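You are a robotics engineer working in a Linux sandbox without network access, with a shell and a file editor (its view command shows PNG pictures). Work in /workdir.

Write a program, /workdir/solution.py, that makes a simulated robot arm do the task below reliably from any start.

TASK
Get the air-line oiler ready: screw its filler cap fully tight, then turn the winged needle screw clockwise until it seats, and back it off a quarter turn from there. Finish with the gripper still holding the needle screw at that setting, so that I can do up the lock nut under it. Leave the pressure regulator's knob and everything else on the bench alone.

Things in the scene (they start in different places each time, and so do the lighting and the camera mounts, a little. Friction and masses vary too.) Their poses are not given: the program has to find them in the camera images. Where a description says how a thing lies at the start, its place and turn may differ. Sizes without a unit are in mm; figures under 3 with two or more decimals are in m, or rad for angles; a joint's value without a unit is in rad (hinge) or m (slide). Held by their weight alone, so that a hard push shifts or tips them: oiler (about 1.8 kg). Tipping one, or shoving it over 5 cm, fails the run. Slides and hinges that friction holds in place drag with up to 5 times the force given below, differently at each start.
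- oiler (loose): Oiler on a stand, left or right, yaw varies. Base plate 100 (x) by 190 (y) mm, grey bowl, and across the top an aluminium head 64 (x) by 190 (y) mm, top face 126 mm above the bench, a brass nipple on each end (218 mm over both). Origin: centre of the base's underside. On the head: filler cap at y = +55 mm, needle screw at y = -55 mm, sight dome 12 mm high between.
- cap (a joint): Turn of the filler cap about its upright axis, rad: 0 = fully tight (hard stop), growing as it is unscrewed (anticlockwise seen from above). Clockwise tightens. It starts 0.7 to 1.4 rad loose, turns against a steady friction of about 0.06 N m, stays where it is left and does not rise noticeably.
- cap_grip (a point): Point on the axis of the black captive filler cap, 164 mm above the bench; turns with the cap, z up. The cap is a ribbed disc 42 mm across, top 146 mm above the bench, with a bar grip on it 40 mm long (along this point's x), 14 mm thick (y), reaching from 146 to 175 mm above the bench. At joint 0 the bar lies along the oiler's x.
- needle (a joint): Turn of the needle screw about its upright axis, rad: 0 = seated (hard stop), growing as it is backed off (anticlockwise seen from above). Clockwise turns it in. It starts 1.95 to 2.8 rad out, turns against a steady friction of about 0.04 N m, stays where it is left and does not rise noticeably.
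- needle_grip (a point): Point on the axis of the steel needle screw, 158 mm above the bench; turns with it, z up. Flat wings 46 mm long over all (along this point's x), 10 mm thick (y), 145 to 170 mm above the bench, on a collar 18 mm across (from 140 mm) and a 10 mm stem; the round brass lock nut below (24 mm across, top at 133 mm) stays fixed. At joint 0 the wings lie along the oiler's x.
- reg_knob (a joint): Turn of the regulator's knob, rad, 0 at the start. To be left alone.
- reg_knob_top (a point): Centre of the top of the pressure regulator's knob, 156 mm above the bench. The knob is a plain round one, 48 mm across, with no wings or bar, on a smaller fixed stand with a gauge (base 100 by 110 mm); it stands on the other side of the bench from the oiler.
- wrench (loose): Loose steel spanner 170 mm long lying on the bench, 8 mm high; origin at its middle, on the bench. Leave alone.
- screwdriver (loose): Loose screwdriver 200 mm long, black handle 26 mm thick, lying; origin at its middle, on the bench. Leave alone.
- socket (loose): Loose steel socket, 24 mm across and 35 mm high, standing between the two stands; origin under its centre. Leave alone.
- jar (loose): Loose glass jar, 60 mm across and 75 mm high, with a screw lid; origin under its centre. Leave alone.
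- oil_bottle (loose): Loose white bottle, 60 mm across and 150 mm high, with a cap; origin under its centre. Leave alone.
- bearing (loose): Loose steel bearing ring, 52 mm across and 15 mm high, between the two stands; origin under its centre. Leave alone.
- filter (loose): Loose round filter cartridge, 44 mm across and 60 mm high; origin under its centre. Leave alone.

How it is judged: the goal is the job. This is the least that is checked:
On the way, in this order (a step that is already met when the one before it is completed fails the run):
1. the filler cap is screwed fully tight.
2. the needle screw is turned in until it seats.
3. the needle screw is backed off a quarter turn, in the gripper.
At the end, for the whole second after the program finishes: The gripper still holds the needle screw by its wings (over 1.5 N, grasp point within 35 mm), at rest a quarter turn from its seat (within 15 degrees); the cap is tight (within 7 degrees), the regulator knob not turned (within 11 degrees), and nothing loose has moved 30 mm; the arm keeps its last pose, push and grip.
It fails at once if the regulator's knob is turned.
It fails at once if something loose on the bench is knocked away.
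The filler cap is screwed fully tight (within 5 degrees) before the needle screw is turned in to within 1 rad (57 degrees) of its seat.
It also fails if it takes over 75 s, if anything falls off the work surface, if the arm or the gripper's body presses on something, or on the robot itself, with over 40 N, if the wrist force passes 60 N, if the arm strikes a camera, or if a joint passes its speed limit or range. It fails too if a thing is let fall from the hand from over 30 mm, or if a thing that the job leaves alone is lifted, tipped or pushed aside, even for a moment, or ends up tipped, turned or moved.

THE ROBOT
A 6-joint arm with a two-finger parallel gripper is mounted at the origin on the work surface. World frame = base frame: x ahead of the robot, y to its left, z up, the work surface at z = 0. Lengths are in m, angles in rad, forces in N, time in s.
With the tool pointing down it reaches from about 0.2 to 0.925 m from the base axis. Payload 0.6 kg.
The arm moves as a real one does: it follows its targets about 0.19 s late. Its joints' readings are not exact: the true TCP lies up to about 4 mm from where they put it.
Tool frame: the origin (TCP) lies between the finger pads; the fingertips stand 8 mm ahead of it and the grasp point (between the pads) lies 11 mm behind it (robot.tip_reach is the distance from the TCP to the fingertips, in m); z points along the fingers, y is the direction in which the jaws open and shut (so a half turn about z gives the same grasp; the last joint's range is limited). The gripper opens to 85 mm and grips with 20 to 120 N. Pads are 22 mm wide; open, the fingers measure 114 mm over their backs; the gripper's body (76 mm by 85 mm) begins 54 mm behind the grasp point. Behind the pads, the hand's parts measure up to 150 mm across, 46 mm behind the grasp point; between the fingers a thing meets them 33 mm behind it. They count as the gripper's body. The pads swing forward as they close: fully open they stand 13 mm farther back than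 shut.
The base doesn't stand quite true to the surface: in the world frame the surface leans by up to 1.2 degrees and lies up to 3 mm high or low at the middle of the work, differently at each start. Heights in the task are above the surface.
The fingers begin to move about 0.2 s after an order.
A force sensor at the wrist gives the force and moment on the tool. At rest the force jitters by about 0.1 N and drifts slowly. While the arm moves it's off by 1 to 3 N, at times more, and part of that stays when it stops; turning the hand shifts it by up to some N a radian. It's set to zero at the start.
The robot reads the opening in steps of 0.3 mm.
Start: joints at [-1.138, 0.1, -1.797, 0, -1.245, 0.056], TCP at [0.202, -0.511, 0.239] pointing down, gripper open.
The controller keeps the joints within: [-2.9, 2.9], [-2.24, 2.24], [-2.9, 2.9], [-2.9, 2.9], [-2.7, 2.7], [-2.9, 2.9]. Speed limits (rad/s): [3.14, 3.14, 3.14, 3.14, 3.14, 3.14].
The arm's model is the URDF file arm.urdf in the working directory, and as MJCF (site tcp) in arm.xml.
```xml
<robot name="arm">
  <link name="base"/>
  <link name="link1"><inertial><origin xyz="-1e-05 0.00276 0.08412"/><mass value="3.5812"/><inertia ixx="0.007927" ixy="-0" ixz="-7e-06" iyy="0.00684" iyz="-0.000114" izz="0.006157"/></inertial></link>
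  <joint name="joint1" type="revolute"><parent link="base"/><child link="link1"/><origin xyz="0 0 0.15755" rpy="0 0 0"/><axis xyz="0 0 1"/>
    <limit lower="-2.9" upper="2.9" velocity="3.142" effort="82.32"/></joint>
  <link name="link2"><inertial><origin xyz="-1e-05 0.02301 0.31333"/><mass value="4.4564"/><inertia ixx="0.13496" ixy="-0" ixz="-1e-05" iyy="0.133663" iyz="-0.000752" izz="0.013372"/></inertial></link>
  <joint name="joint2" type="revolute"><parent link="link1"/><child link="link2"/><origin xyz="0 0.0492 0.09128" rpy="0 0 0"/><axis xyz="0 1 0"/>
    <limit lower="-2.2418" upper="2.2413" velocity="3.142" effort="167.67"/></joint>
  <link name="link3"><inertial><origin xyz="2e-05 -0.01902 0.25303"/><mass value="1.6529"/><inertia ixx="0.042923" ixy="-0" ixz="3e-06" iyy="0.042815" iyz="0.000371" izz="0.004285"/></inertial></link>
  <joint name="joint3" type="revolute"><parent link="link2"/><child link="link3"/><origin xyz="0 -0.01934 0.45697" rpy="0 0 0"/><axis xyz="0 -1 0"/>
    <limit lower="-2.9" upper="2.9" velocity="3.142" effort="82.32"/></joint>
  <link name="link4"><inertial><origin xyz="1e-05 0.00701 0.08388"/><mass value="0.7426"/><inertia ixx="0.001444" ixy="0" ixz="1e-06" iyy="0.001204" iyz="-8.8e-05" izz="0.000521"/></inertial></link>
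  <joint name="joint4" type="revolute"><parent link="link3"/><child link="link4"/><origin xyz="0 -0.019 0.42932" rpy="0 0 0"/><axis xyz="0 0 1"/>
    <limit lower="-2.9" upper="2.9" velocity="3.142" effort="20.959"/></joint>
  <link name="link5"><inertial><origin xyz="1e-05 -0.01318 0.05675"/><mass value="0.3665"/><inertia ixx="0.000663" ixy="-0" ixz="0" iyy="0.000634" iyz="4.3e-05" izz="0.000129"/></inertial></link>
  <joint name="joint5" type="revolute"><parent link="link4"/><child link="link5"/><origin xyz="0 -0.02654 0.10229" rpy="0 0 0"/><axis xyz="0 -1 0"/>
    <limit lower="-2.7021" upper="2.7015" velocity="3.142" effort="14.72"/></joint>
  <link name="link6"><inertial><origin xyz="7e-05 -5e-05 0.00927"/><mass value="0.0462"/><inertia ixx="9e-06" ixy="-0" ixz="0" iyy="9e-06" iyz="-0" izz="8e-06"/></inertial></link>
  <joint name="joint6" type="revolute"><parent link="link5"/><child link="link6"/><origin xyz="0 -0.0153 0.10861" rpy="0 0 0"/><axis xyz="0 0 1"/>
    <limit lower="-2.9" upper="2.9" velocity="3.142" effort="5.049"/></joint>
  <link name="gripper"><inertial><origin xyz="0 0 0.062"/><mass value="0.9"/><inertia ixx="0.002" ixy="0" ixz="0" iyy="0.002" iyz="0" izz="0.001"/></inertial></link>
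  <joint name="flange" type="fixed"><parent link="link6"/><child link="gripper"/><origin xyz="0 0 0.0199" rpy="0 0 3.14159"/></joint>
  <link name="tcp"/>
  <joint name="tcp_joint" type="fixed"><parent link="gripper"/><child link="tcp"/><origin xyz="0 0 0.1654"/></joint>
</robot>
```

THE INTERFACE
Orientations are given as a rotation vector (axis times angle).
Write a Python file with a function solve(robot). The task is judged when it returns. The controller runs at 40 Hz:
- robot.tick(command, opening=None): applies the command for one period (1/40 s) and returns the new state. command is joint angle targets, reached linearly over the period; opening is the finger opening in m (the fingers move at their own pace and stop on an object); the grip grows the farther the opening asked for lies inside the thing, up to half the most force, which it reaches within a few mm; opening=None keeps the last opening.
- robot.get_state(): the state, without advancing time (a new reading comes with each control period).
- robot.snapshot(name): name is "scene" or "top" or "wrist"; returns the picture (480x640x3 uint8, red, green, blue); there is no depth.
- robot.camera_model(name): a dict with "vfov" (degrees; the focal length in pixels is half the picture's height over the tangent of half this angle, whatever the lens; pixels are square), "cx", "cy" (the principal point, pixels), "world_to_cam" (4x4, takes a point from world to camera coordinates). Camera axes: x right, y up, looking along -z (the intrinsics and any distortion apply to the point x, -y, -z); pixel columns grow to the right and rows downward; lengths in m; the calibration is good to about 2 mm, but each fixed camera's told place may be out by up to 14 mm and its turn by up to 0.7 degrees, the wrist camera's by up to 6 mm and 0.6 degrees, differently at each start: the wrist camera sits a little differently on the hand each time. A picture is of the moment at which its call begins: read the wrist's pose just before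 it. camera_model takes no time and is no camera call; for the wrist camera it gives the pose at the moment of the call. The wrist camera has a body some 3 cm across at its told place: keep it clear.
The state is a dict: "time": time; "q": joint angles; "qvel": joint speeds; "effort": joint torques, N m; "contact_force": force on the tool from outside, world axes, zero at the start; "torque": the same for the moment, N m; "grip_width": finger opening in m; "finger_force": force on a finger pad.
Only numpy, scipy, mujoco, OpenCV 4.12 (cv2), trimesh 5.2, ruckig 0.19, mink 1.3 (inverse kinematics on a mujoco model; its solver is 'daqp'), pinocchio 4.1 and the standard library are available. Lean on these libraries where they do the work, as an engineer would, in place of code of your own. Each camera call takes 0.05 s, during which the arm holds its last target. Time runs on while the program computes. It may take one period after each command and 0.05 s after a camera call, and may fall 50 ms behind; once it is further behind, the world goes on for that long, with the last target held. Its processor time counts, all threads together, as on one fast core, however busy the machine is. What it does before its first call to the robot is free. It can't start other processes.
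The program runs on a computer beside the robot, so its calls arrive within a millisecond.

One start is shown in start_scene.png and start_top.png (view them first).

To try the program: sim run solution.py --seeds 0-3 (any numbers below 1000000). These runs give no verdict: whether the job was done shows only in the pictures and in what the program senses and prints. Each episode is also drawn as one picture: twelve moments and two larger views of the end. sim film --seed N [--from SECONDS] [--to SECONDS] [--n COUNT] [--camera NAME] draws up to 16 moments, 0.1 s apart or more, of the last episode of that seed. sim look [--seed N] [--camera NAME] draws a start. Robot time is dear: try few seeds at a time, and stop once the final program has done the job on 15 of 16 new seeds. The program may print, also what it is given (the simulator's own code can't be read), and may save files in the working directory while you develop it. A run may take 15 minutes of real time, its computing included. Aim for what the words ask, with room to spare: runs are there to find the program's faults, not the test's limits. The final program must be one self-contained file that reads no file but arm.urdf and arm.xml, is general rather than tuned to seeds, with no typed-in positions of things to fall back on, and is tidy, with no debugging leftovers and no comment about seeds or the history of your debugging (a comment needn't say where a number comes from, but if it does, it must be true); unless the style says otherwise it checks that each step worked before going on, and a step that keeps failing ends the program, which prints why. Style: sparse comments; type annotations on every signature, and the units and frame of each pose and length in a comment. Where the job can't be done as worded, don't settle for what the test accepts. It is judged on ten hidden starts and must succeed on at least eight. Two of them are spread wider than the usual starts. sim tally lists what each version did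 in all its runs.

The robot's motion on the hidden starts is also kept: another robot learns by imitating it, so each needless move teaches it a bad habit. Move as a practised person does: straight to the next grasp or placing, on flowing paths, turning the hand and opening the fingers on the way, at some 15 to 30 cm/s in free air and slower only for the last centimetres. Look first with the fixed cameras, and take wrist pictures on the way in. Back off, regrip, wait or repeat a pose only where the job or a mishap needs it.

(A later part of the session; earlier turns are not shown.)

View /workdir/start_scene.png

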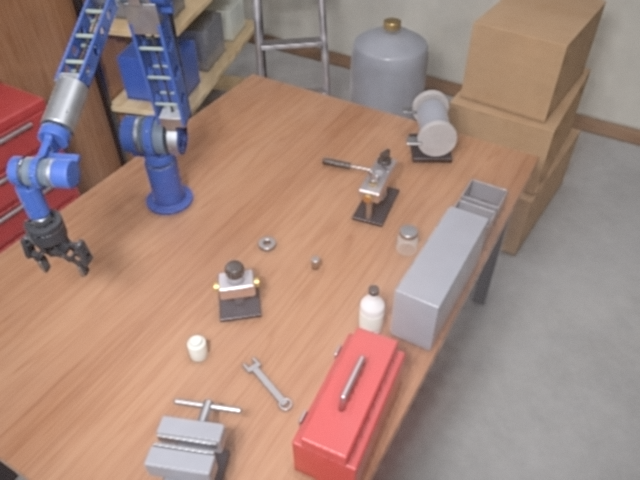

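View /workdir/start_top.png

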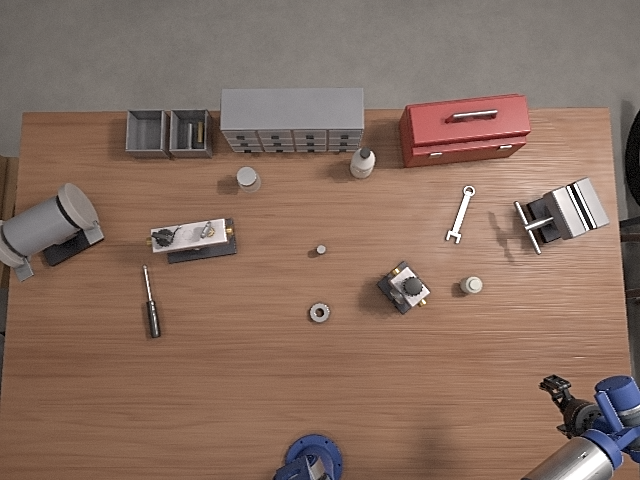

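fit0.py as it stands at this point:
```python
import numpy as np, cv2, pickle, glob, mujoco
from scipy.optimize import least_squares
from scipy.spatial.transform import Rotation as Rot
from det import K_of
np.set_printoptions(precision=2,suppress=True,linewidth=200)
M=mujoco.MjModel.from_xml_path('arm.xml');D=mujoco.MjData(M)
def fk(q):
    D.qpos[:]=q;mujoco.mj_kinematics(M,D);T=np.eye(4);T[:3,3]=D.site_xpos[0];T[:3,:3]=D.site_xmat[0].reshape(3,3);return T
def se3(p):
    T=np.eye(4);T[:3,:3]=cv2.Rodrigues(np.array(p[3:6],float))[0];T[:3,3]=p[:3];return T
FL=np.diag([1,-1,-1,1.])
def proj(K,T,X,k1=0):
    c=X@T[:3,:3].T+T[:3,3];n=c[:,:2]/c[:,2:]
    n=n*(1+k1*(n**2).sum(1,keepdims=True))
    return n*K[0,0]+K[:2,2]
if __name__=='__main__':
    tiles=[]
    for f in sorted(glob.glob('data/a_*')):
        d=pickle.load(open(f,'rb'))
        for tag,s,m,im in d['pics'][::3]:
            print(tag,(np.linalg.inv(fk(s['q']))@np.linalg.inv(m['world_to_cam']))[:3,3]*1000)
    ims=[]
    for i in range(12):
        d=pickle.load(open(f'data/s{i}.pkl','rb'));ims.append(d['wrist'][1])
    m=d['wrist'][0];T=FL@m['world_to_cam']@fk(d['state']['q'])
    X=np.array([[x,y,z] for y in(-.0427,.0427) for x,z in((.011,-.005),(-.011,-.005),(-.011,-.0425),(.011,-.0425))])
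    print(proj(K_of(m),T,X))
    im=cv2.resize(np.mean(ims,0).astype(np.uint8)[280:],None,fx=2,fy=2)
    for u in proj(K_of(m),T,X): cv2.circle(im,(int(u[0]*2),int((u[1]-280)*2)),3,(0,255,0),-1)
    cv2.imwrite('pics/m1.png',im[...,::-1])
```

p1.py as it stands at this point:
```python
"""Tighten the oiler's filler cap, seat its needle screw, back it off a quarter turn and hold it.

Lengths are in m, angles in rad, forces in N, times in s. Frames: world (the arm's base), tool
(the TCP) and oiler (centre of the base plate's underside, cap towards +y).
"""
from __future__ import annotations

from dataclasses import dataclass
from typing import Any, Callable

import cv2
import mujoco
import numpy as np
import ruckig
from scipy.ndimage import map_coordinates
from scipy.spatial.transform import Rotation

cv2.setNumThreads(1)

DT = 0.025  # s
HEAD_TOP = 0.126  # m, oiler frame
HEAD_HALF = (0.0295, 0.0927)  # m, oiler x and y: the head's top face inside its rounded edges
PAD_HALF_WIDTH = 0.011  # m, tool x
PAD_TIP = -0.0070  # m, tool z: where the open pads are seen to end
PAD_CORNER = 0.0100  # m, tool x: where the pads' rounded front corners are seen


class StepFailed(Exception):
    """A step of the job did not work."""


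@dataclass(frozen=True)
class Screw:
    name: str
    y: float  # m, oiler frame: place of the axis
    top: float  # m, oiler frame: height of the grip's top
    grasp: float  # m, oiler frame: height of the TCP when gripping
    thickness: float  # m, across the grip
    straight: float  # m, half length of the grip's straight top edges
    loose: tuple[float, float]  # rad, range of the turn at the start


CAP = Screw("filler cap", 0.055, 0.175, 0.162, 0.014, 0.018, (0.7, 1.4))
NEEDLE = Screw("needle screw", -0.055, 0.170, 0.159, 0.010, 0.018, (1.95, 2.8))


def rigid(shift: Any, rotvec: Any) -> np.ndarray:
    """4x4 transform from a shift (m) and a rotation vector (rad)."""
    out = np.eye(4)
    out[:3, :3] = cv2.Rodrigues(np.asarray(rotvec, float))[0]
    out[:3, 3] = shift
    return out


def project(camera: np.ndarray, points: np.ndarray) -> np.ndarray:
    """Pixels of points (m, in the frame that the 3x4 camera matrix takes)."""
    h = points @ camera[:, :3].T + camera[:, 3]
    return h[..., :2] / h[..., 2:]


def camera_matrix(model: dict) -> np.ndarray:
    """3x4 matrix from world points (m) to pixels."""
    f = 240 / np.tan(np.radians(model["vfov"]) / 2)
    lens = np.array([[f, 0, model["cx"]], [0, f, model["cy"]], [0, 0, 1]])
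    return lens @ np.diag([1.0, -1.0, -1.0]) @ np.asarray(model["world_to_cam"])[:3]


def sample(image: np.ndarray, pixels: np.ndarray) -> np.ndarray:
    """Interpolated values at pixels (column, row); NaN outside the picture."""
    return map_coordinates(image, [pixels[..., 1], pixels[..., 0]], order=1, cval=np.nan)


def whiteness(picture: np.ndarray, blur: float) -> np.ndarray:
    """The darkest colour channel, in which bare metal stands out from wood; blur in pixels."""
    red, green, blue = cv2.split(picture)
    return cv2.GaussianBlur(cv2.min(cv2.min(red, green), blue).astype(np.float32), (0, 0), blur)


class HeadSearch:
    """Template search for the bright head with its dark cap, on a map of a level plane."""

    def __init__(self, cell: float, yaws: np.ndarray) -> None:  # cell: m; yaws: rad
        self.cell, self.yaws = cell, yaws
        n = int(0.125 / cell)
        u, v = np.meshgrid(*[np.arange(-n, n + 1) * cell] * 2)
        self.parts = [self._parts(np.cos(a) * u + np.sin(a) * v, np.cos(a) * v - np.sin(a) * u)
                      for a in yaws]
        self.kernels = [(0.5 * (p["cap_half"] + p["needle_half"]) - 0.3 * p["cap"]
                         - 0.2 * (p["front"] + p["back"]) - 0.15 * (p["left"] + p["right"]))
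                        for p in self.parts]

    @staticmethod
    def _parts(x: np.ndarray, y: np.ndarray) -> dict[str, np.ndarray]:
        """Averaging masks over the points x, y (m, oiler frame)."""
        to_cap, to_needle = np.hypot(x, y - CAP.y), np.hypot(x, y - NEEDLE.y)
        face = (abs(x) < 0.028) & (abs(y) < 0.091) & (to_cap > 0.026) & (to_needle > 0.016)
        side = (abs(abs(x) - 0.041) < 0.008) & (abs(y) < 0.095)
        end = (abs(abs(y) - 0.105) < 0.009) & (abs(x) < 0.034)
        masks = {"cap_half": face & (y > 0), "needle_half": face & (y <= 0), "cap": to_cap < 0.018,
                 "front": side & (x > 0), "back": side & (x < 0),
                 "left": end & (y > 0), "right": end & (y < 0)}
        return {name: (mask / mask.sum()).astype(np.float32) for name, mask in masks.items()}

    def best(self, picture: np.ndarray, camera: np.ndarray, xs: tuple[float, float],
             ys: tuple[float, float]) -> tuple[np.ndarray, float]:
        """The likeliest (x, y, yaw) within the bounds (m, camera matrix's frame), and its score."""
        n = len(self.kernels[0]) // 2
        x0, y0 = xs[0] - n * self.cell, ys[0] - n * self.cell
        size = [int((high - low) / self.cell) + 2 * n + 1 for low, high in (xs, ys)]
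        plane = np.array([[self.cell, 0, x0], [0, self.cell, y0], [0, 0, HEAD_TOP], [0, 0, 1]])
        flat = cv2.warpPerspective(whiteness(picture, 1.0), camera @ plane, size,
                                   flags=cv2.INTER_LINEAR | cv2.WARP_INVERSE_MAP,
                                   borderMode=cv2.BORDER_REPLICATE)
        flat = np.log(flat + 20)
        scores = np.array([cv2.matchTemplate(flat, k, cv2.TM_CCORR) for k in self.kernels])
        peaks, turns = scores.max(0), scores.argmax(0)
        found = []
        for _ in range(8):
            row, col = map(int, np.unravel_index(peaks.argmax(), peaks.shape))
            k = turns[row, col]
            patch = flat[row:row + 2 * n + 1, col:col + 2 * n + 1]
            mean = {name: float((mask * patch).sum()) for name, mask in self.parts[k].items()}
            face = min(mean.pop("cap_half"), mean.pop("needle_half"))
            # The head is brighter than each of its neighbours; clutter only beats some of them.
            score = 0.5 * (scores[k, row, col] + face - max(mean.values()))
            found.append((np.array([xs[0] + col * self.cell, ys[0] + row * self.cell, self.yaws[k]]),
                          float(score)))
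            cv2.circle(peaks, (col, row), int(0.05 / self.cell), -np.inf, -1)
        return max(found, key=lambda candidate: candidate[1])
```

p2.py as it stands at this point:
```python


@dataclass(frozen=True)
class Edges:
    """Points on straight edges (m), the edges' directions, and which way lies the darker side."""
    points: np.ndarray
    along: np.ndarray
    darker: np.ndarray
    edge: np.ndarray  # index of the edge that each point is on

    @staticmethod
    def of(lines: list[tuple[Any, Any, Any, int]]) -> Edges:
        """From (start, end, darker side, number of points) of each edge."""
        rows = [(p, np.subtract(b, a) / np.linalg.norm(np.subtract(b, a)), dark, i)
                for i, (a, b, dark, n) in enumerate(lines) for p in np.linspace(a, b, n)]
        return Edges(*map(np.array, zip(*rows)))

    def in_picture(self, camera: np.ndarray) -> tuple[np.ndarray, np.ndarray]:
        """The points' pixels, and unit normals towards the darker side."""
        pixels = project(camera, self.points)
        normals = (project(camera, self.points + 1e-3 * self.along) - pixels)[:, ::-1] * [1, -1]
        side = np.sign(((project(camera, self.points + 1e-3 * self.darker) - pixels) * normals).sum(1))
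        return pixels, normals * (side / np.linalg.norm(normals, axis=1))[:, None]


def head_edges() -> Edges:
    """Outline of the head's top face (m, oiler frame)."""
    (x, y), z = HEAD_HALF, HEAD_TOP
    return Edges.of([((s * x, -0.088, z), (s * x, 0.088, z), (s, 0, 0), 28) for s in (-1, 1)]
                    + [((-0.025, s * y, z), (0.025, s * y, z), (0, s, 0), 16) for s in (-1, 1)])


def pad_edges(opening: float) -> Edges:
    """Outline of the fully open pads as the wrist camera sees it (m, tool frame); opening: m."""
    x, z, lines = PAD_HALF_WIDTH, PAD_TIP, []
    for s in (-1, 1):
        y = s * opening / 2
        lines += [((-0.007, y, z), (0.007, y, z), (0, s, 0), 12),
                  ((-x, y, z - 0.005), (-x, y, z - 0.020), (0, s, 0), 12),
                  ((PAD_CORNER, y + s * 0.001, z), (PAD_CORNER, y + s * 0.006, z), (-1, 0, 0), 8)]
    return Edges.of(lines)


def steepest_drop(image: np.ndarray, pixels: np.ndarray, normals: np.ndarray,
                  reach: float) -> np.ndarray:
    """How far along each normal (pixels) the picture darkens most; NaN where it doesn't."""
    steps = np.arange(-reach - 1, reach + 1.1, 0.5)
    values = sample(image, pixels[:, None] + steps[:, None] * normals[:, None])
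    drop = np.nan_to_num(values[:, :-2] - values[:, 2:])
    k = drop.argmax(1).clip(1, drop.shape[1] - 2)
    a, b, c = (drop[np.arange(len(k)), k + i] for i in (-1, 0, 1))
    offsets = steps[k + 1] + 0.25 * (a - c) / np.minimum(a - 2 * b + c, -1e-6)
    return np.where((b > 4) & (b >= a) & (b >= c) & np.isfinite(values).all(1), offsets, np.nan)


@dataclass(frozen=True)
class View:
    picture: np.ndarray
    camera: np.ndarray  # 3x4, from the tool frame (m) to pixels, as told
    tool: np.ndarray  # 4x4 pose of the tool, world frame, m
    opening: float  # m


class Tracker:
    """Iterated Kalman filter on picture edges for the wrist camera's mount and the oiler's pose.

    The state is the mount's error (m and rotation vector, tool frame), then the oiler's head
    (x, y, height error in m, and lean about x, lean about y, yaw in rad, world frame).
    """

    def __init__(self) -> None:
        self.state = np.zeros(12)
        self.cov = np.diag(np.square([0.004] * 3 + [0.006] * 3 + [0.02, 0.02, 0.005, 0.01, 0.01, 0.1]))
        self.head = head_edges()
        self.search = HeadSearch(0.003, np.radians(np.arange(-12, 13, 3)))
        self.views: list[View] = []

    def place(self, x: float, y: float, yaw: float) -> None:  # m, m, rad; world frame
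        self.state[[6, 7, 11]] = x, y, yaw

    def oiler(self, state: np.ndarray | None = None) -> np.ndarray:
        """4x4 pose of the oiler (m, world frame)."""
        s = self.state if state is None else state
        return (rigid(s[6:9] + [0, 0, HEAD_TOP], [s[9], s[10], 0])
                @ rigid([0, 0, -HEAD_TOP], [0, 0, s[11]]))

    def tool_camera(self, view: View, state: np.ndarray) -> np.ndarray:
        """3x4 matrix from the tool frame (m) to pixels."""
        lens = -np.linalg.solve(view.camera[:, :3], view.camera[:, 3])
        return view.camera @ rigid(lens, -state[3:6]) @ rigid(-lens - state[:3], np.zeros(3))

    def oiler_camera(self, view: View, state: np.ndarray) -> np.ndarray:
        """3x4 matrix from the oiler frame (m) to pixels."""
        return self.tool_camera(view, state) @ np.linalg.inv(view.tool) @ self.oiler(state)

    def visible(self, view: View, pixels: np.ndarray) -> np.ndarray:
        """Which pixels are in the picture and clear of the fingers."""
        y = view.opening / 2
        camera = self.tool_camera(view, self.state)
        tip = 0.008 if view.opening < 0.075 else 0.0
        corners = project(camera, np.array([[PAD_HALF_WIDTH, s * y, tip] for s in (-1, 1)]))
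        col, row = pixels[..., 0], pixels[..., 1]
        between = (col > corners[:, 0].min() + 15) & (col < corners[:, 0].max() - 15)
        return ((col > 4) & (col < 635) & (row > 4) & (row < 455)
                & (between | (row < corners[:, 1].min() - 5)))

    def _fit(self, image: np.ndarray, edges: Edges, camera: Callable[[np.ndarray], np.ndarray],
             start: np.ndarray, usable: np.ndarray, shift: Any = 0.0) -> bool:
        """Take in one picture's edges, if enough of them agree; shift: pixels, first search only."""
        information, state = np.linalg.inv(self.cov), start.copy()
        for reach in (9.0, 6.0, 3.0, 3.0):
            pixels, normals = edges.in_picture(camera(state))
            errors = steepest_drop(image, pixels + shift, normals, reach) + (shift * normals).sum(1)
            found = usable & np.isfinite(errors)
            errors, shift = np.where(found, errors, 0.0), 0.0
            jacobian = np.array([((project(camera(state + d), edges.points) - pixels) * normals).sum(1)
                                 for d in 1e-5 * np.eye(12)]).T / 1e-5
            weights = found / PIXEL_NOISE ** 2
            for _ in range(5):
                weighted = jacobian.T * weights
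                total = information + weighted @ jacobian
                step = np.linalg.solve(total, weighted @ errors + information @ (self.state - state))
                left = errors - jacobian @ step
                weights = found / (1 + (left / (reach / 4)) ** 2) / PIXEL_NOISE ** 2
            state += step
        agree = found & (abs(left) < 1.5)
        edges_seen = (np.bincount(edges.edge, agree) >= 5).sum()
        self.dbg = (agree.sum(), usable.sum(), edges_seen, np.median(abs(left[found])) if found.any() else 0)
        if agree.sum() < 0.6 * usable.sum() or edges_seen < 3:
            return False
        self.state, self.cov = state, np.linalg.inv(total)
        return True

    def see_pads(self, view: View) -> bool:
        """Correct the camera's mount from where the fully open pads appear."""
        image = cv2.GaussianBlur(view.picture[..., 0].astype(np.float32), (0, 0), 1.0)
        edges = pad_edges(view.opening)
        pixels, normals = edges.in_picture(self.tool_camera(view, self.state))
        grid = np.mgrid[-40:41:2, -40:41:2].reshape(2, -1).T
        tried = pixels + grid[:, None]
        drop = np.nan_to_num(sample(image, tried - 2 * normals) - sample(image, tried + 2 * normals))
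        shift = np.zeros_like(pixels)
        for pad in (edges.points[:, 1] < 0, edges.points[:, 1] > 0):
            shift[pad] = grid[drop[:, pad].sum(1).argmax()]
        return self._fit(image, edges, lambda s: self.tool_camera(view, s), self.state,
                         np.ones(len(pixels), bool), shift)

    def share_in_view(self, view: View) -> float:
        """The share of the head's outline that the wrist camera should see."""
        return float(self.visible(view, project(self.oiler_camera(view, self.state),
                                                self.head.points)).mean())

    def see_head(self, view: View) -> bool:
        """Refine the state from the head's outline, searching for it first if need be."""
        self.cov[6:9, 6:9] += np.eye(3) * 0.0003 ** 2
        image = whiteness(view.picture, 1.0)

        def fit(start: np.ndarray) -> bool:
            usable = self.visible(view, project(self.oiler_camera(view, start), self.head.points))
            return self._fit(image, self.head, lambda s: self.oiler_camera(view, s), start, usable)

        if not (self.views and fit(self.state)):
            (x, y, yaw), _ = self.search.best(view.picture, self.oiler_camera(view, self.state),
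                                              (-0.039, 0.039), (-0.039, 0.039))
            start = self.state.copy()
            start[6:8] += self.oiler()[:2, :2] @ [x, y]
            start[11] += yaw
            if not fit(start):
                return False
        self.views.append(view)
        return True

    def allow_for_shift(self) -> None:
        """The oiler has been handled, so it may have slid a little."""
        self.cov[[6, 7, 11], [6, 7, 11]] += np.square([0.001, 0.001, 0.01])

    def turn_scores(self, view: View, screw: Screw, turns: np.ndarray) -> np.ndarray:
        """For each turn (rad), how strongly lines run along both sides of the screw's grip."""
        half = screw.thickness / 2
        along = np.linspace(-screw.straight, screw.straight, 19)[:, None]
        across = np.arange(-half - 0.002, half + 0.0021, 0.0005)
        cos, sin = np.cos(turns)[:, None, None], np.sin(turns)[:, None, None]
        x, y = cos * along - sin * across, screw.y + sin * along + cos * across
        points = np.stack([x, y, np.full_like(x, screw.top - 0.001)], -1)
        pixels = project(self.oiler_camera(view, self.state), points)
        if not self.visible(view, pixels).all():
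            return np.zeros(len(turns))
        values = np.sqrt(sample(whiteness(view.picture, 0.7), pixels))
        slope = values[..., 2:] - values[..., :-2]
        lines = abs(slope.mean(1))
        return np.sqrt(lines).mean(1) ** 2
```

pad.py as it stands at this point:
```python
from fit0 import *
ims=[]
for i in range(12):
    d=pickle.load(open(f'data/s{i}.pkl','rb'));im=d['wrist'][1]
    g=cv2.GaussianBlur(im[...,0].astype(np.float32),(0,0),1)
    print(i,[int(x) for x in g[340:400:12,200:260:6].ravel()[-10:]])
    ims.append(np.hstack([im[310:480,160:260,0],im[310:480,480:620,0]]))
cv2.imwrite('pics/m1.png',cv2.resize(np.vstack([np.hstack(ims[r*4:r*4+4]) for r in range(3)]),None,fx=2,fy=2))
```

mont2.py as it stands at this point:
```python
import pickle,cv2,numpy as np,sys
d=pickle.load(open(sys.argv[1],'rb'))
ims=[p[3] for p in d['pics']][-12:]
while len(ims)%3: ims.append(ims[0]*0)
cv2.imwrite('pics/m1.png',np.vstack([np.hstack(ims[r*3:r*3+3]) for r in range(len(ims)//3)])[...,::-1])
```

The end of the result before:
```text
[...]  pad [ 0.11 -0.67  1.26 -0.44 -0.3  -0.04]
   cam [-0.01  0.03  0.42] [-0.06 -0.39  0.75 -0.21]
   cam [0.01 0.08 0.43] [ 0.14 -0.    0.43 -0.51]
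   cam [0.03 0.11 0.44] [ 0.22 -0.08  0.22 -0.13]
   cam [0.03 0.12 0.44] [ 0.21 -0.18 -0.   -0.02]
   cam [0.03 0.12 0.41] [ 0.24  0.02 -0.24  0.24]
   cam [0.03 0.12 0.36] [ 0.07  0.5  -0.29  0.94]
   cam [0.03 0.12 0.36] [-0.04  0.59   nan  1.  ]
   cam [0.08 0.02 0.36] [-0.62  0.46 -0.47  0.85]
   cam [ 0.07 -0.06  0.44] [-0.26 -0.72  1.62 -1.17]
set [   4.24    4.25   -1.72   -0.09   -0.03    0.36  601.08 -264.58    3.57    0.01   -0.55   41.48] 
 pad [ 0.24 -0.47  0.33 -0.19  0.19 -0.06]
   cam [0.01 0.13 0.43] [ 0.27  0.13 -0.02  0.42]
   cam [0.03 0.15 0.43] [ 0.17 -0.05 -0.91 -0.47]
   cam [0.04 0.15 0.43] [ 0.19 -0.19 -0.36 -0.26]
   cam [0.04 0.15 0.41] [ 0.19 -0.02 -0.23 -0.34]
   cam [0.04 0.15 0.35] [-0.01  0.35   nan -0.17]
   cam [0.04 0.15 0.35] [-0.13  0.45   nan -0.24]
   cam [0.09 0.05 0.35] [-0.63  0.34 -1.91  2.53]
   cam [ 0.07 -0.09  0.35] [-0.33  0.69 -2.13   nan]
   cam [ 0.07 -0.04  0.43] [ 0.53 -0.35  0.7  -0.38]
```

```bash
cd /workdir; python - <<'E'
a=open('p1.py').read()+open('p2.py').read()
a=a.replace('''HEAD_HALF = (0.0295, 0.0927)''','''HEAD_HALF = (0.0292, 0.0926)''')
a=a.replace('''PAD_HALF_WIDTH = 0.011  # m, tool x
PAD_TIP = -0.0070  # m, tool z: where the open pads are seen to end
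PAD_CORNER = 0.0100  # m, tool x: where the pads' rounded front corners are seen
''','''PAD_X = (-0.012, 0.008)  # m, tool x: where the pads' far side and rounded near corner are seen
PAD_Y = 0.0433  # m, tool y: where the fully open pads' faces are seen
PAD_Z = -0.007  # m, tool z: where the fully open pads are seen to end
PIXEL_NOISE = 2.5  # pixels; generous, as errors along one edge are alike

VIEW_HEIGHT = 0.300  # m, oiler frame: TCP height from which the whole head is seen
HOP_HEIGHT = 0.225  # m, oiler frame: TCP height between the screws
CLEAR_HEIGHT = 0.198  # m, oiler frame: TCP height at which the fingertips clear both grips
READY_OPENING = 0.052  # m
SWING_OPENING = 0.070  # m; lets the fingers swing round the wings
WRIST_LIMIT = 2.84  # rad, last joint
CREEP = 0.15  # rad/s, while feeling for a stop
SEAT_TORQUE = 0.15  # N m above the running friction
SEAT_WINDOW = 0.12  # rad either side of where a stop is expected
''')
a=a.replace('''def pad_edges(opening: float) -> Edges:
    """Outline of the fully open pads as the wrist camera sees it (m, tool frame); opening: m."""
    x, z, lines = PAD_HALF_WIDTH, PAD_TIP, []
    for s in (-1, 1):
        y = s * opening / 2
''','''def pad_edges() -> Edges:
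    """Outline of the fully open pads as the wrist camera sees it (m, tool frame)."""
    (far, near), z, lines = PAD_X, PAD_Z, []
    for s in (-1, 1):
        y = s * PAD_Y
''').replace('((-x, y, z - 0.005), (-x, y, z - 0.020)','((far, y, z - 0.005), (far, y, z - 0.020)').replace('PAD_CORNER','near').replace('pad_edges(view.opening)','pad_edges()').replace('[PAD_HALF_WIDTH, s * y, tip]','[PAD_X[1], s * y, tip]')
i=a.index('    def turn_scores')
a=a[:i]+'''    def turn_of(self, screw: Screw) -> float | None:
        """The screw's turn from its stop (rad): the way that lines run along its grip's top."""
        turns = np.arange(screw.loose[0] - 0.2, screw.loose[1] + 0.2, 0.02)
        along = np.linspace(-screw.straight, screw.straight, 15)[:, None]
        across = np.arange(-1, 1.01, 1 / 14) * (screw.thickness / 2 + 0.002)
        cos, sin = np.cos(turns)[:, None, None], np.sin(turns)[:, None, None]
        x, y = cos * along - sin * across, screw.y + sin * along + cos * across
        points = np.stack([x, y, np.full_like(x, screw.top - 0.001)], -1)
        votes = np.zeros(len(turns))
        for view in self.views:
            pixels = project(self.oiler_camera(view, self.state), points)
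            if self.visible(view, pixels).mean() > 0.97:
                values = np.sqrt(sample(view.white, pixels))
                slopes = np.nan_to_num(values[..., 2:] - values[..., :-2])
                lines = np.sqrt(abs(slopes.mean(1))).mean(1) ** 2
                votes += (lines / np.median(lines)) ** 2 - 1
        best = int(votes.argmax())
        self.dbg2 = votes[best]
        return float(turns[best]) if votes[best] > 1 and 0 < best < len(turns) - 1 else None
'''
a=a.replace('''    picture: np.ndarray
    camera: np.ndarray  # 3x4, from the tool''','''    picture: np.ndarray
    white: np.ndarray
    camera: np.ndarray  # 3x4, from the tool''')
a=a.replace('''        image = whiteness(view.picture, 1.0)

''','\n').replace('self._fit(image, self.head','self._fit(view.white, self.head').replace('self.search.best(view.picture','self.search.best(view.white')
a=a.replace('def best(self, picture:','def best(self, white:').replace('cv2.warpPerspective(whiteness(picture, 1.0),','cv2.warpPerspective(white,')
a=a.replace('def whiteness(picture: np.ndarray, blur: float)','def whiteness(picture: np.ndarray)').replace('from wood; blur in pixels.','from wood.').replace('(0, 0), blur)','(0, 0), 1.0)')
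a+='''

@dataclass(frozen=True)
class Stroke:
    """A straight rest-to-rest change of the hand's pose. Overlapping strokes add up to a curve."""
    change: np.ndarray
    profile: ruckig.Trajectory
    start: float  # s

    @property
    def end(self) -> float:
        return self.start + self.profile.duration

    def at(self, time: float) -> np.ndarray:
        elapsed = float(np.clip(time - self.start, 0, self.profile.duration))
        return self.change * self.profile.at_time(elapsed)[0][0]


def pose_change(x: float = 0.0, y: float = 0.0, z: float = 0.0, yaw: float = 0.0) -> np.ndarray:
    """A change of hand pose (m and rad, world frame)."""
    return np.array([x, y, z, 0.0, 0.0, yaw])


class Arm:
    """Streams hand poses: TCP x, y, z (m), lean about x and y, and yaw (rad), world frame."""

    def __init__(self, robot: Any, model: mujoco.MjModel) -> None:
        self.robot, self.model, self.data = robot, model, mujoco.MjData(model)
        self.state = robot.get_state()
        self.q = np.array(self.state["q"])
        tool = self.tool(self.q)
        lean = np.cross([0, 0, 1], -tool[:3, 2])
        self.origin = np.r_[tool[:3, 3], lean[:2], np.arctan2(tool[1, 0], tool[0, 0])]
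        self.strokes: list[Stroke] = []
        self.time = 0.0  # s, along the strokes
        self.opening: float | None = None  # m

    def tool(self, q: np.ndarray) -> np.ndarray:
        """4x4 pose of the tool (m, world frame)."""
        self.data.qpos[:] = q
        mujoco.mj_kinematics(self.model, self.data)
        pose = np.eye(4)
        pose[:3, :3], pose[:3, 3] = self.data.site("tcp").xmat.reshape(3, 3), self.data.site("tcp").xpos
        return pose

    def joints_for(self, pose: np.ndarray) -> np.ndarray:
        """Joint angles for a hand pose near the last one commanded."""
        wanted = Rotation.from_rotvec([pose[3], pose[4], 0]) * Rotation.from_euler("xz", [np.pi, pose[5]])
        q, jacobian = self.q.copy(), np.zeros((6, 6))
        for _ in range(3):
            tool = self.tool(q)
            mujoco.mj_comPos(self.model, self.data)
            mujoco.mj_jacSite(self.model, self.data, jacobian[:3], jacobian[3:], self.data.site("tcp").id)
            turn = (wanted * Rotation.from_matrix(tool[:3, :3]).inv()).as_rotvec()
            q += np.linalg.solve(jacobian, np.r_[pose[:3] - tool[:3, 3], turn])
        return q

    @property
    def pose(self) -> np.ndarray:
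        """The hand pose being commanded."""
        return self.origin + sum(stroke.at(self.time) for stroke in self.strokes)

    @property
    def goal(self) -> np.ndarray:
        """The hand pose at which the strokes end."""
        return self.origin + sum(stroke.change for stroke in self.strokes)

    @property
    def yaw(self) -> float:
        """The hand's measured yaw (rad, world frame), unwrapped like the commanded one."""
        tool, commanded = self.tool(self.state["q"]), self.pose[5]
        return commanded + wrap(np.arctan2(tool[1, 0], tool[0, 0]) - commanded)

    def move(self, change: np.ndarray, speed: float = 0.28, spin: float = 2.0, ramp: float = 0.5,
             start: float | None = None, duration: float = 0.0) -> Stroke:
        """Add a stroke: top speed (m/s) and spin (rad/s), time to reach them and least duration (s)."""
        rate = 1 / max(np.linalg.norm(change[:3]) / speed, np.linalg.norm(change[3:]) / spin, 0.01)
        task, profile = ruckig.InputParameter(1), ruckig.Trajectory(1)
        task.current_position, task.target_position = [0.0], [1.0]
        task.max_velocity, task.max_acceleration = [rate], [2 * rate / ramp]
        task.max_jerk = [4 * rate / ramp ** 2]
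        ruckig.Ruckig(1).calculate(task, profile)
        if profile.duration < duration:
            slower = profile.duration / duration
            task.max_velocity, task.max_acceleration = [rate * slower], [2 * rate / ramp * slower ** 2]
            task.max_jerk = [4 * rate / ramp ** 2 * slower ** 3]
            ruckig.Ruckig(1).calculate(task, profile)
        self.strokes.append(Stroke(change, profile, self.time if start is None else start))
        return self.strokes[-1]

    def halt(self) -> None:
        """Drop what is left of the strokes."""
        self.origin, self.strokes = self.pose, []

    def step(self) -> None:
        """One control period; the strokes keep to time across a camera call."""
        late = self.robot.get_state()["time"] - self.state["time"]
        self.time += DT + min(late, 2 * DT)
        self.q = self.joints_for(self.pose)
        self.state = self.robot.tick(self.q, self.opening)

    def run_until(self, time: float) -> None:  # s, along the strokes
        while self.time < time:
            self.step()

    def look(self) -> View:
        state, model = self.robot.get_state(), self.robot.camera_model("wrist")
        picture, tool = self.robot.snapshot("wrist"), self.tool(state["q"])
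        return View(picture, whiteness(picture), camera_matrix(model) @ tool, tool, state["grip_width"])


def wrap(angle: float, period: float = 2 * np.pi) -> float:
    return (angle + period / 2) % period - period / 2
'''
open('solution.py','w').write(a)
E
cat > t4.py <<'E'
from solution import *
import pickle,time,glob
from fit0 import fk
np.set_printoptions(precision=2,suppress=True,linewidth=200)
def mk(s,m,im):
    T=fk(s['q']);return View(im,whiteness(im),camera_matrix(m)@T,T,s['grip_width'])
U=np.array([1e3]*3+[57.3]*3+[1e3]*3+[57.3]*3)
if __name__=='__main__':
  for i in range(12):
    d=pickle.load(open(f'data/s{i}.pkl','rb'));tr=Tracker();ok=tr.see_pads(mk(d['state'],*d['wrist']));print(i,ok,tr.state[:6]*U[:6],np.array(tr.dbg))
  for f in sorted(glob.glob('data/a_*')):
    d=pickle.load(open(f,'rb'));tr=Tracker();tr.place(*d['det']);V=[mk(*p[1:]) for p in d['pics']]
    tr.see_pads(V[0]);print(f,tr.state*U)
    for v in V[1:]:
        sh=tr.share_in_view(v)
        if sh<.5:continue
        ok=tr.see_head(v);t=time.process_time();o=[]
        for sc in(CAP,NEEDLE):o+=[tr.turn_of(sc) or 0,tr.dbg2]
        print(' ',round(sh,2),ok,tr.state*U,np.array(tr.dbg),round(time.process_time()-t,3),np.array(o))
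E
python t4.py
```

```text
0 True [ 4.92 -2.01 -0.46 -0.18  0.09  0.28] [64.   64.    6.    0.29]
1 True [ 4.08  3.68 -1.34 -0.15  0.06  0.09] [64.   64.    6.    0.24]
2 True [ 6.11 -0.98 -2.64  0.09  0.08 -0.13] [64.   64.    6.    0.23]
3 True [ 1.33 -0.36  0.15 -0.11  0.04  0.15] [64.  64.   6.   0.2]
4 True [ 0.98 -0.27 -6.89 -0.13 -0.04  0.2 ] [64.   64.    6.    0.25]
5 True [-2.02 -1.52 -5.03  0.11 -0.08 -0.12] [64.  64.   6.   0.2]
6 True [ 1.86 -2.    1.79 -0.07  0.06  0.18] [64.   64.    6.    0.27]
7 True [ 1.79  1.34 -0.68 -0.15  0.03  0.18] [64.  64.   6.   0.2]
8 True [ 3.22  1.83 -0.95  0.13  0.04 -0.24] [64.   64.    6.    0.19]
9 True [ 1.84 -2.46 -0.87  0.05  0.02  0.03] [64.   64.    6.    0.13]
10 True [ 5.44  3.35 -4.99 -0.19  0.04  0.12] [64.   64.    6.    0.26]
11 True [ 6.52 -1.81 -3.72  0.11  0.06 -0.11] [64.   64.    6.    0.14]
data/a_428_224.pkl [  6.11  -0.98  -2.64   0.09   0.08  -0.13 428.   224.     0.     0.     0.   -18.  ]
  0.65 True [  6.06  -1.12  -2.61   0.04   0.09  -0.15 411.31 223.46   4.02   0.04   0.06 -18.99] [55.   62.    3.    0.24] 0.008 [0.   0.   2.37 7.08]
  1.0 True [  6.55  -0.05  -2.47   0.29  -0.09   0.14 412.34 224.34   5.57   0.25  -0.09 -19.34] [87.  88.   4.   0.2] 0.016 [ 0.    0.48  2.39 13.01]
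  1.0 True [  6.63  -0.05  -2.45   0.26  -0.11   0.17 412.38 224.04   5.39   0.46  -0.2  -19.53] [81.  88.   4.   0.4] 0.025 [ 1.16  1.83  2.39 15.23]
  1.0 True [  6.6   -0.06  -2.47   0.26  -0.1    0.17 412.45 223.99   5.39   0.47  -0.24 -19.61] [79.   88.    4.    0.41] 0.033 [ 1.16  2.9   2.37 15.19]
  1.0 True [  6.59  -0.1   -2.47   0.24  -0.09   0.17 412.61 223.91   5.16   0.47  -0.29 -19.66] [75.   88.    4.    0.46] 0.034 [ 1.14  4.42  2.39 15.16]
  0.73 True [  6.38  -0.24  -2.6    0.19   0.     0.16 413.07 223.99   4.78   0.41  -0.34 -19.68] [56.   64.    3.    0.56] 0.036 [ 1.14 10.57  2.37 16.54]
  0.53 True [  6.34  -0.25  -2.63   0.18   0.02   0.16 413.26 224.05   4.74   0.42  -0.36 -19.69] [47.   47.    3.    0.27] 0.041 [ 1.14 16.12  2.39 15.29]
  0.77 True [  6.72  -0.02  -2.23   0.26  -0.19   0.19 412.47 223.33   4.5    0.13  -0.1  -19.71] [41.   68.    3.    0.71] 0.049 [ 1.16 16.49  2.37 14.8 ]
  0.57 True [  6.71  -0.08  -2.14   0.24  -0.21   0.19 412.44 223.11   4.44   0.14  -0.11 -19.7 ] [47.   50.    3.    0.29] 0.053 [ 1.14 17.42  2.39 28.06]
  1.0 True [  6.37  -0.04  -2.31   0.28  -0.08   0.16 412.45 223.38   4.49   0.28  -0.18 -19.67] [84.   88.    4.    0.44] 0.058 [ 1.16 16.32  2.39 31.97]
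data/a_476_256.pkl [  4.92  -2.01  -0.46  -0.19   0.09   0.28 476.   256.     0.     0.     0.   -12.  ]
  0.56 True [  4.91  -2.13  -0.39  -0.23   0.08   0.27 458.61 254.25   5.98  -0.01   0.07  -7.46] [50.   53.    3.    0.36] 0.007 [0.   0.   2.65 5.02]
  1.0 True [  4.89  -1.46  -0.59  -0.08   0.14   0.47 459.69 254.34   7.43   0.05   0.13  -7.72] [82.   88.    4.    0.42] 0.013 [ 0.    0.49  2.65 27.71]
  1.0 True [  4.85  -1.45  -0.65  -0.11   0.18   0.51 460.06 254.     7.61   0.38   0.15  -7.85] [82.   88.    4.    0.49] 0.019 [ 0.    0.94  2.65 34.39]
  1.0 True [  4.86  -1.48  -0.65  -0.14   0.18   0.53 460.2  253.75   7.7    0.57   0.15  -7.92] [80.   88.    4.    0.32] 0.028 [ 1.16  1.41  2.65 34.56]
  1.0 True [  4.84  -1.56  -0.66  -0.18   0.19   0.53 460.47 253.49   7.81   0.63   0.16  -7.97] [76.  88.   4.   0.3] 0.036 [ 1.32  2.37  2.65 35.38]
  0.69 True [  4.79  -1.88  -0.63  -0.31   0.21   0.52 461.01 253.01   7.77   0.64   0.16  -8.01] [54.   61.    3.    0.29] 0.044 [ 1.34  5.55  2.65 36.39]
  0.51 True [  4.81  -1.93  -0.61  -0.33   0.21   0.52 461.14 252.81   7.87   0.67   0.19  -8.03] [42.   45.    3.    0.24] 0.048 [ 1.38  5.75  2.65 37.07]
  0.7 True [  4.77  -2.    -0.57  -0.36   0.21   0.51 461.26 252.7    7.8    0.66   0.29  -8.  ] [55.  62.   4.   0.4] 0.04 [ 1.38  6.28  2.65 36.01]
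  0.56 True [  4.78  -1.92  -0.57  -0.33   0.2    0.53 461.11 252.77   7.77   0.69   0.26  -8.02] [45.   49.    3.    0.38] 0.048 [ 1.38  5.9   2.65 40.54]
  1.0 True [  4.73  -1.94  -0.59  -0.34   0.22   0.53 461.19 252.78   7.85   0.72   0.23  -8.02] [75.  88.   4.   0.3] 0.053 [ 1.36  8.6   2.65 74.7 ]
data/a_504_-291.pkl [   1.34   -0.36    0.14   -0.11    0.04    0.15  504.   -292.      0.      0.      0.      6.  ]
  0.81 True [   1.34   -0.41    0.13   -0.13    0.04    0.14  501.82 -275.97   -3.46    0.06   -0.01    7.34] [65.   67.    4.    0.24] 0.006 [0.   0.   2.27 5.43]
  1.0 True [   1.29   -0.54    0.12   -0.18    0.06    0.13  501.94 -276.25   -3.45    0.15   -0.01    7.31] [85.   88.    4.    0.22] 0.013 [ 0.74  7.21  2.27 16.78]
  1.0 True [   1.23   -0.61    0.07   -0.21    0.1     0.13  502.1  -276.44   -3.42    0.22   -0.01    7.3 ] [81.   88.    4.    0.18] 0.017 [ 0.78 12.67  2.27 20.69]
  1.0 True [   1.17   -0.64    0.04   -0.23    0.12    0.14  502.22 -276.56   -3.39    0.24   -0.02    7.3 ] [82.   88.    4.    0.26] 0.024 [ 0.78 15.55  2.27 25.08]
  1.0 True [   1.2    -0.65    0.05   -0.24    0.11    0.14  502.23 -276.81   -3.4     0.23   -0.04    7.29] [81.   88.    4.    0.24] 0.03 [ 0.78 18.42  2.25 28.91]
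  0.92 True [   1.35   -0.62    0.14   -0.24    0.05    0.17  502.1  -277.21   -3.52    0.2    -0.08    7.27] [65.   81.    4.    0.31] 0.033 [ 0.78 21.48  2.27 28.1 ]
  0.69 True [   1.4    -0.62    0.16   -0.25    0.03    0.17  502.1  -277.43   -3.65    0.16   -0.09    7.27] [57.  61.   3.   0.3] 0.038 [ 0.78 25.78  2.25 27.11]
  0.91 True [   1.42   -0.54    0.13   -0.22    0.03    0.19  502.   -277.37   -3.45    0.18   -0.08    7.24] [68.   80.    4.    0.34] 0.041 [ 0.78 28.32  2.25 27.71]
  0.5 True [   1.3    -0.72   -0.09   -0.25    0.12    0.13  502.3  -276.95   -3.41    0.08   -0.05    7.32] [35.   44.    3.    1.01] 0.043 [ 0.78 27.05  2.25 27.86]
  1.0 True [   1.29   -0.89   -0.13   -0.33    0.15    0.13  502.62 -276.76   -3.35    0.01   -0.04    7.31] [79.   88.    4.    0.57] 0.052 [ 0.78 26.72  2.27 32.92]
data/a_592_-251.pkl [   4.08    3.69   -1.34   -0.15    0.06    0.1   592.   -252.      0.      0.      0.     42.  ]
  0.5 True [   4.09    3.72   -1.32   -0.14    0.05    0.1   601.95 -264.27    1.47    0.     -0.01   41.4 ] [41.   43.    3.    0.07] 0.004 [0. 0. 0. 0.]
  0.97 True [   4.07    3.63   -1.3    -0.16    0.06    0.08  601.81 -264.25    1.98   -0.14   -0.08   41.51] [78.  85.   4.   0.2] 0.01 [0.72 5.08 2.59 3.93]
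  0.84 True [   4.1     3.6    -1.25   -0.16    0.03    0.06  601.65 -264.21    2.08   -0.2    -0.12   41.58] [71.   74.    3.    0.25] 0.014 [0.7  8.98 2.57 4.09]
  0.98 True [   4.04    3.56   -1.28   -0.17    0.06    0.05  601.66 -264.09    2.22   -0.22   -0.16   41.62] [77.   86.    4.    0.31] 0.021 [ 0.72 14.34  2.57  6.47]
  0.93 True [   4.06    3.61   -1.27   -0.16    0.05    0.05  601.52 -264.16    2.2    -0.22   -0.17   41.64] [70.   82.    3.    0.25] 0.027 [ 0.72 18.06  2.57  9.59]
  0.64 True [   4.2     3.82   -1.2    -0.1    -0.01    0.1   601.26 -264.54    2.18   -0.22   -0.18   41.6 ] [56.   56.    3.    0.21] 0.037 [ 0.7  19.98  2.57  9.1 ]
  0.57 True [   4.22    3.85   -1.19   -0.09   -0.02    0.1   601.21 -264.65    2.1    -0.23   -0.22   41.59] [49.   50.    3.    0.17] 0.033 [ 0.7  21.15  2.57  9.11]
  0.81 True [   4.34    4.22   -1.12    0.01   -0.07    0.19  601.04 -265.24    1.98   -0.33   -0.19   41.52] [51.  71.   3.   0.9] 0.037 [ 0.7  21.62  2.57  9.11]
  0.6 True [   4.33    4.26   -1.05    0.02   -0.09    0.21  601.07 -265.4     1.96   -0.29   -0.17   41.52] [51.   53.    3.    0.36] 0.046 [ 0.7  21.56  2.57 13.73]
  1.0 True [   4.19    3.99   -1.13   -0.1    -0.02    0.22  601.21 -264.91    2.05   -0.22   -0.22   41.51] [83.   88.    4.    0.86] 0.056 [ 0.7  20.56  2.59 29.43]
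```

```bash
cd /workdir; sed -i 's/^PAD_Z = -0.007/PAD_Z = -0.005/' solution.py; cat > t5.py <<'E'
from t4 import *
def score(tr,view,screw,mode):
    turns=np.arange(screw.loose[0]-.2,screw.loose[1]+.2,.02)
    cam=tr.oiler_camera(view,tr.state);h=screw.thickness/2
    cos,sin=np.cos(turns)[:,None,None],np.sin(turns)[:,None,None]
    def strip(a,b):
        x,y=cos*a-sin*b,screw.y+sin*a+cos*b
        px=project(cam,np.stack([x,y,np.full_like(x,screw.top-.001)],-1))
        return np.sqrt(sample(view.white,px)),tr.visible(view,px).mean()
    along=np.linspace(-screw.straight,screw.straight,15)[:,None]
    v,vis=strip(along,np.arange(-1,1.01,1/14)*(h+.002))
    if vis<.97:return turns,None
    sl=np.nan_to_num(v[...,2:]-v[...,:-2])
    if mode==0: s=np.sqrt(abs(sl.mean(1))).mean(1)**2
    if mode==1: s=abs(np.tanh(sl/.15).mean(1)).mean(1)
    if mode in(2,3):
        al=np.zeros_like(v);al[:,1:-1]=(v[:,2:]-v[:,:-2])/4
        al=np.nan_to_num(al[...,1:-1])
        g=(sl**2-4*al**2)/(sl**2+4*al**2+.1**2)
        s=g.mean((1,2))
        if mode==3:
            u=sl/np.sqrt(sl**2+4*al**2+.1**2);s=(u.mean(1)**2).mean(1)
    return turns,s
files=sorted(glob.glob('data/a_*'))
img=np.full((8*150,4*400,3),255,np.uint8)
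for fi,f in enumerate(files):
    d=pickle.load(open(f,'rb'));tr=Tracker();tr.place(*d['det']);V=[mk(*p[1:]) for p in d['pics']]
    tr.see_pads(V[0])
    for v in V[1:]:
        if tr.share_in_view(v)>.5: tr.see_head(v)
    for si,sc in enumerate((CAP,NEEDLE)):
      for mode in range(4):
        S=[score(tr,v,sc,mode) for v in tr.views];tu=S[0][0];S=[s for _,s in S if s is not None]
        print(f,sc.name,mode,np.array([tu[s.argmax()] for s in S]),tu[np.sum(S,0).argmax()].round(2))
        lo,hi=np.min(S),np.max(S)
        for k,s in enumerate(S): cv2.polylines(img,[np.c_[mode*400+np.linspace(5,395,len(s)),(si*4+fi)*150+145-140*(s-lo)/(hi-lo)].astype(np.int32)],False,(255-k*28,0,k*28),1)
cv2.imwrite('pics/m1.png',img)
E
python t5.py
```

View /workdir/pics/m1.png

```text
data/a_428_224.pkl filler cap 0 [0.96 1.14 1.18 1.18 1.14 1.14 1.3 ] 1.16
data/a_428_224.pkl filler cap 1 [1.14 1.16 1.16 1.16 1.14 1.14 1.12] 1.16
data/a_428_224.pkl filler cap 2 [1.12 1.14 1.14 1.1  1.14 1.18 1.12] 1.14
data/a_428_224.pkl filler cap 3 [1.14 1.16 1.16 1.16 1.14 1.14 1.12] 1.14
data/a_428_224.pkl needle screw 0 [2.39 2.41 2.31 2.27 2.29 2.39 2.43] 2.37
data/a_428_224.pkl needle screw 1 [2.39 2.39 2.41 2.39 2.35 2.41 2.43] 2.39
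data/a_428_224.pkl needle screw 2 [2.41 2.47 2.37 2.41 2.39 2.43 2.43] 2.41
data/a_428_224.pkl needle screw 3 [2.39 2.41 2.41 2.33 2.31 2.41 2.41] 2.39
data/a_476_256.pkl filler cap 0 [1.34 1.02 1.38 1.32 1.36 1.36] 1.36
data/a_476_256.pkl filler cap 1 [1.34 1.36 1.36 1.36 1.34 1.34] 1.36
data/a_476_256.pkl filler cap 2 [1.38 1.34 1.34 1.36 1.32 1.3 ] 1.34
data/a_476_256.pkl filler cap 3 [1.34 1.36 1.36 1.36 1.34 1.34] 1.36
data/a_476_256.pkl needle screw 0 [2.65 2.65 2.65 2.99 2.71 2.59 2.63] 2.65
data/a_476_256.pkl needle screw 1 [2.65 2.65 2.65 2.99 2.71 2.61 2.63] 2.65
data/a_476_256.pkl needle screw 2 [2.65 2.65 2.79 2.61 2.61 2.67 2.61] 2.63
data/a_476_256.pkl needle screw 3 [2.65 2.65 2.65 2.99 2.65 2.63 2.63] 2.65
data/a_504_-291.pkl filler cap 0 [0.78 0.78 0.78 0.78 0.76 0.78 0.76 0.8 ] 0.78
data/a_504_-291.pkl filler cap 1 [0.76 0.78 0.78 0.78 0.76 0.76 0.76 0.76] 0.76
data/a_504_-291.pkl filler cap 2 [0.74 0.8  0.74 0.74 0.78 0.78 0.8  0.76] 0.74
data/a_504_-291.pkl filler cap 3 [0.76 0.76 0.78 0.78 0.76 0.76 0.76 0.76] 0.76
data/a_504_-291.pkl needle screw 0 [2.27 2.27 2.25 2.23 2.25 2.29] 2.27
data/a_504_-291.pkl needle screw 1 [2.27 2.25 2.25 2.27 2.25 2.27] 2.27
data/a_504_-291.pkl needle screw 2 [2.27 2.29 2.27 2.23 2.25 2.31] 2.27
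data/a_504_-291.pkl needle screw 3 [2.29 2.27 2.25 2.25 2.27 2.27] 2.27
data/a_592_-251.pkl filler cap 0 [0.72 0.68 0.68 0.7  0.74 0.74 0.54] 0.68
data/a_592_-251.pkl filler cap 1 [0.7  0.68 0.68 0.68 0.68 0.72 0.74] 0.7
data/a_592_-251.pkl filler cap 2 [0.76 0.74 0.76 0.76 0.74 0.76 0.72] 0.76
data/a_592_-251.pkl filler cap 3 [0.7  0.68 0.68 0.68 0.68 0.72 0.72] 0.7
data/a_592_-251.pkl needle screw 0 [2.57 2.57 2.57 2.61 2.59] 2.57
data/a_592_-251.pkl needle screw 1 [2.59 2.57 2.57 2.59 2.59] 2.57
data/a_592_-251.pkl needle screw 2 [2.53 2.49 2.49 2.55 2.57] 2.53
data/a_592_-251.pkl needle screw 3 [2.55 2.53 2.55 2.59 2.59] 2.57
```

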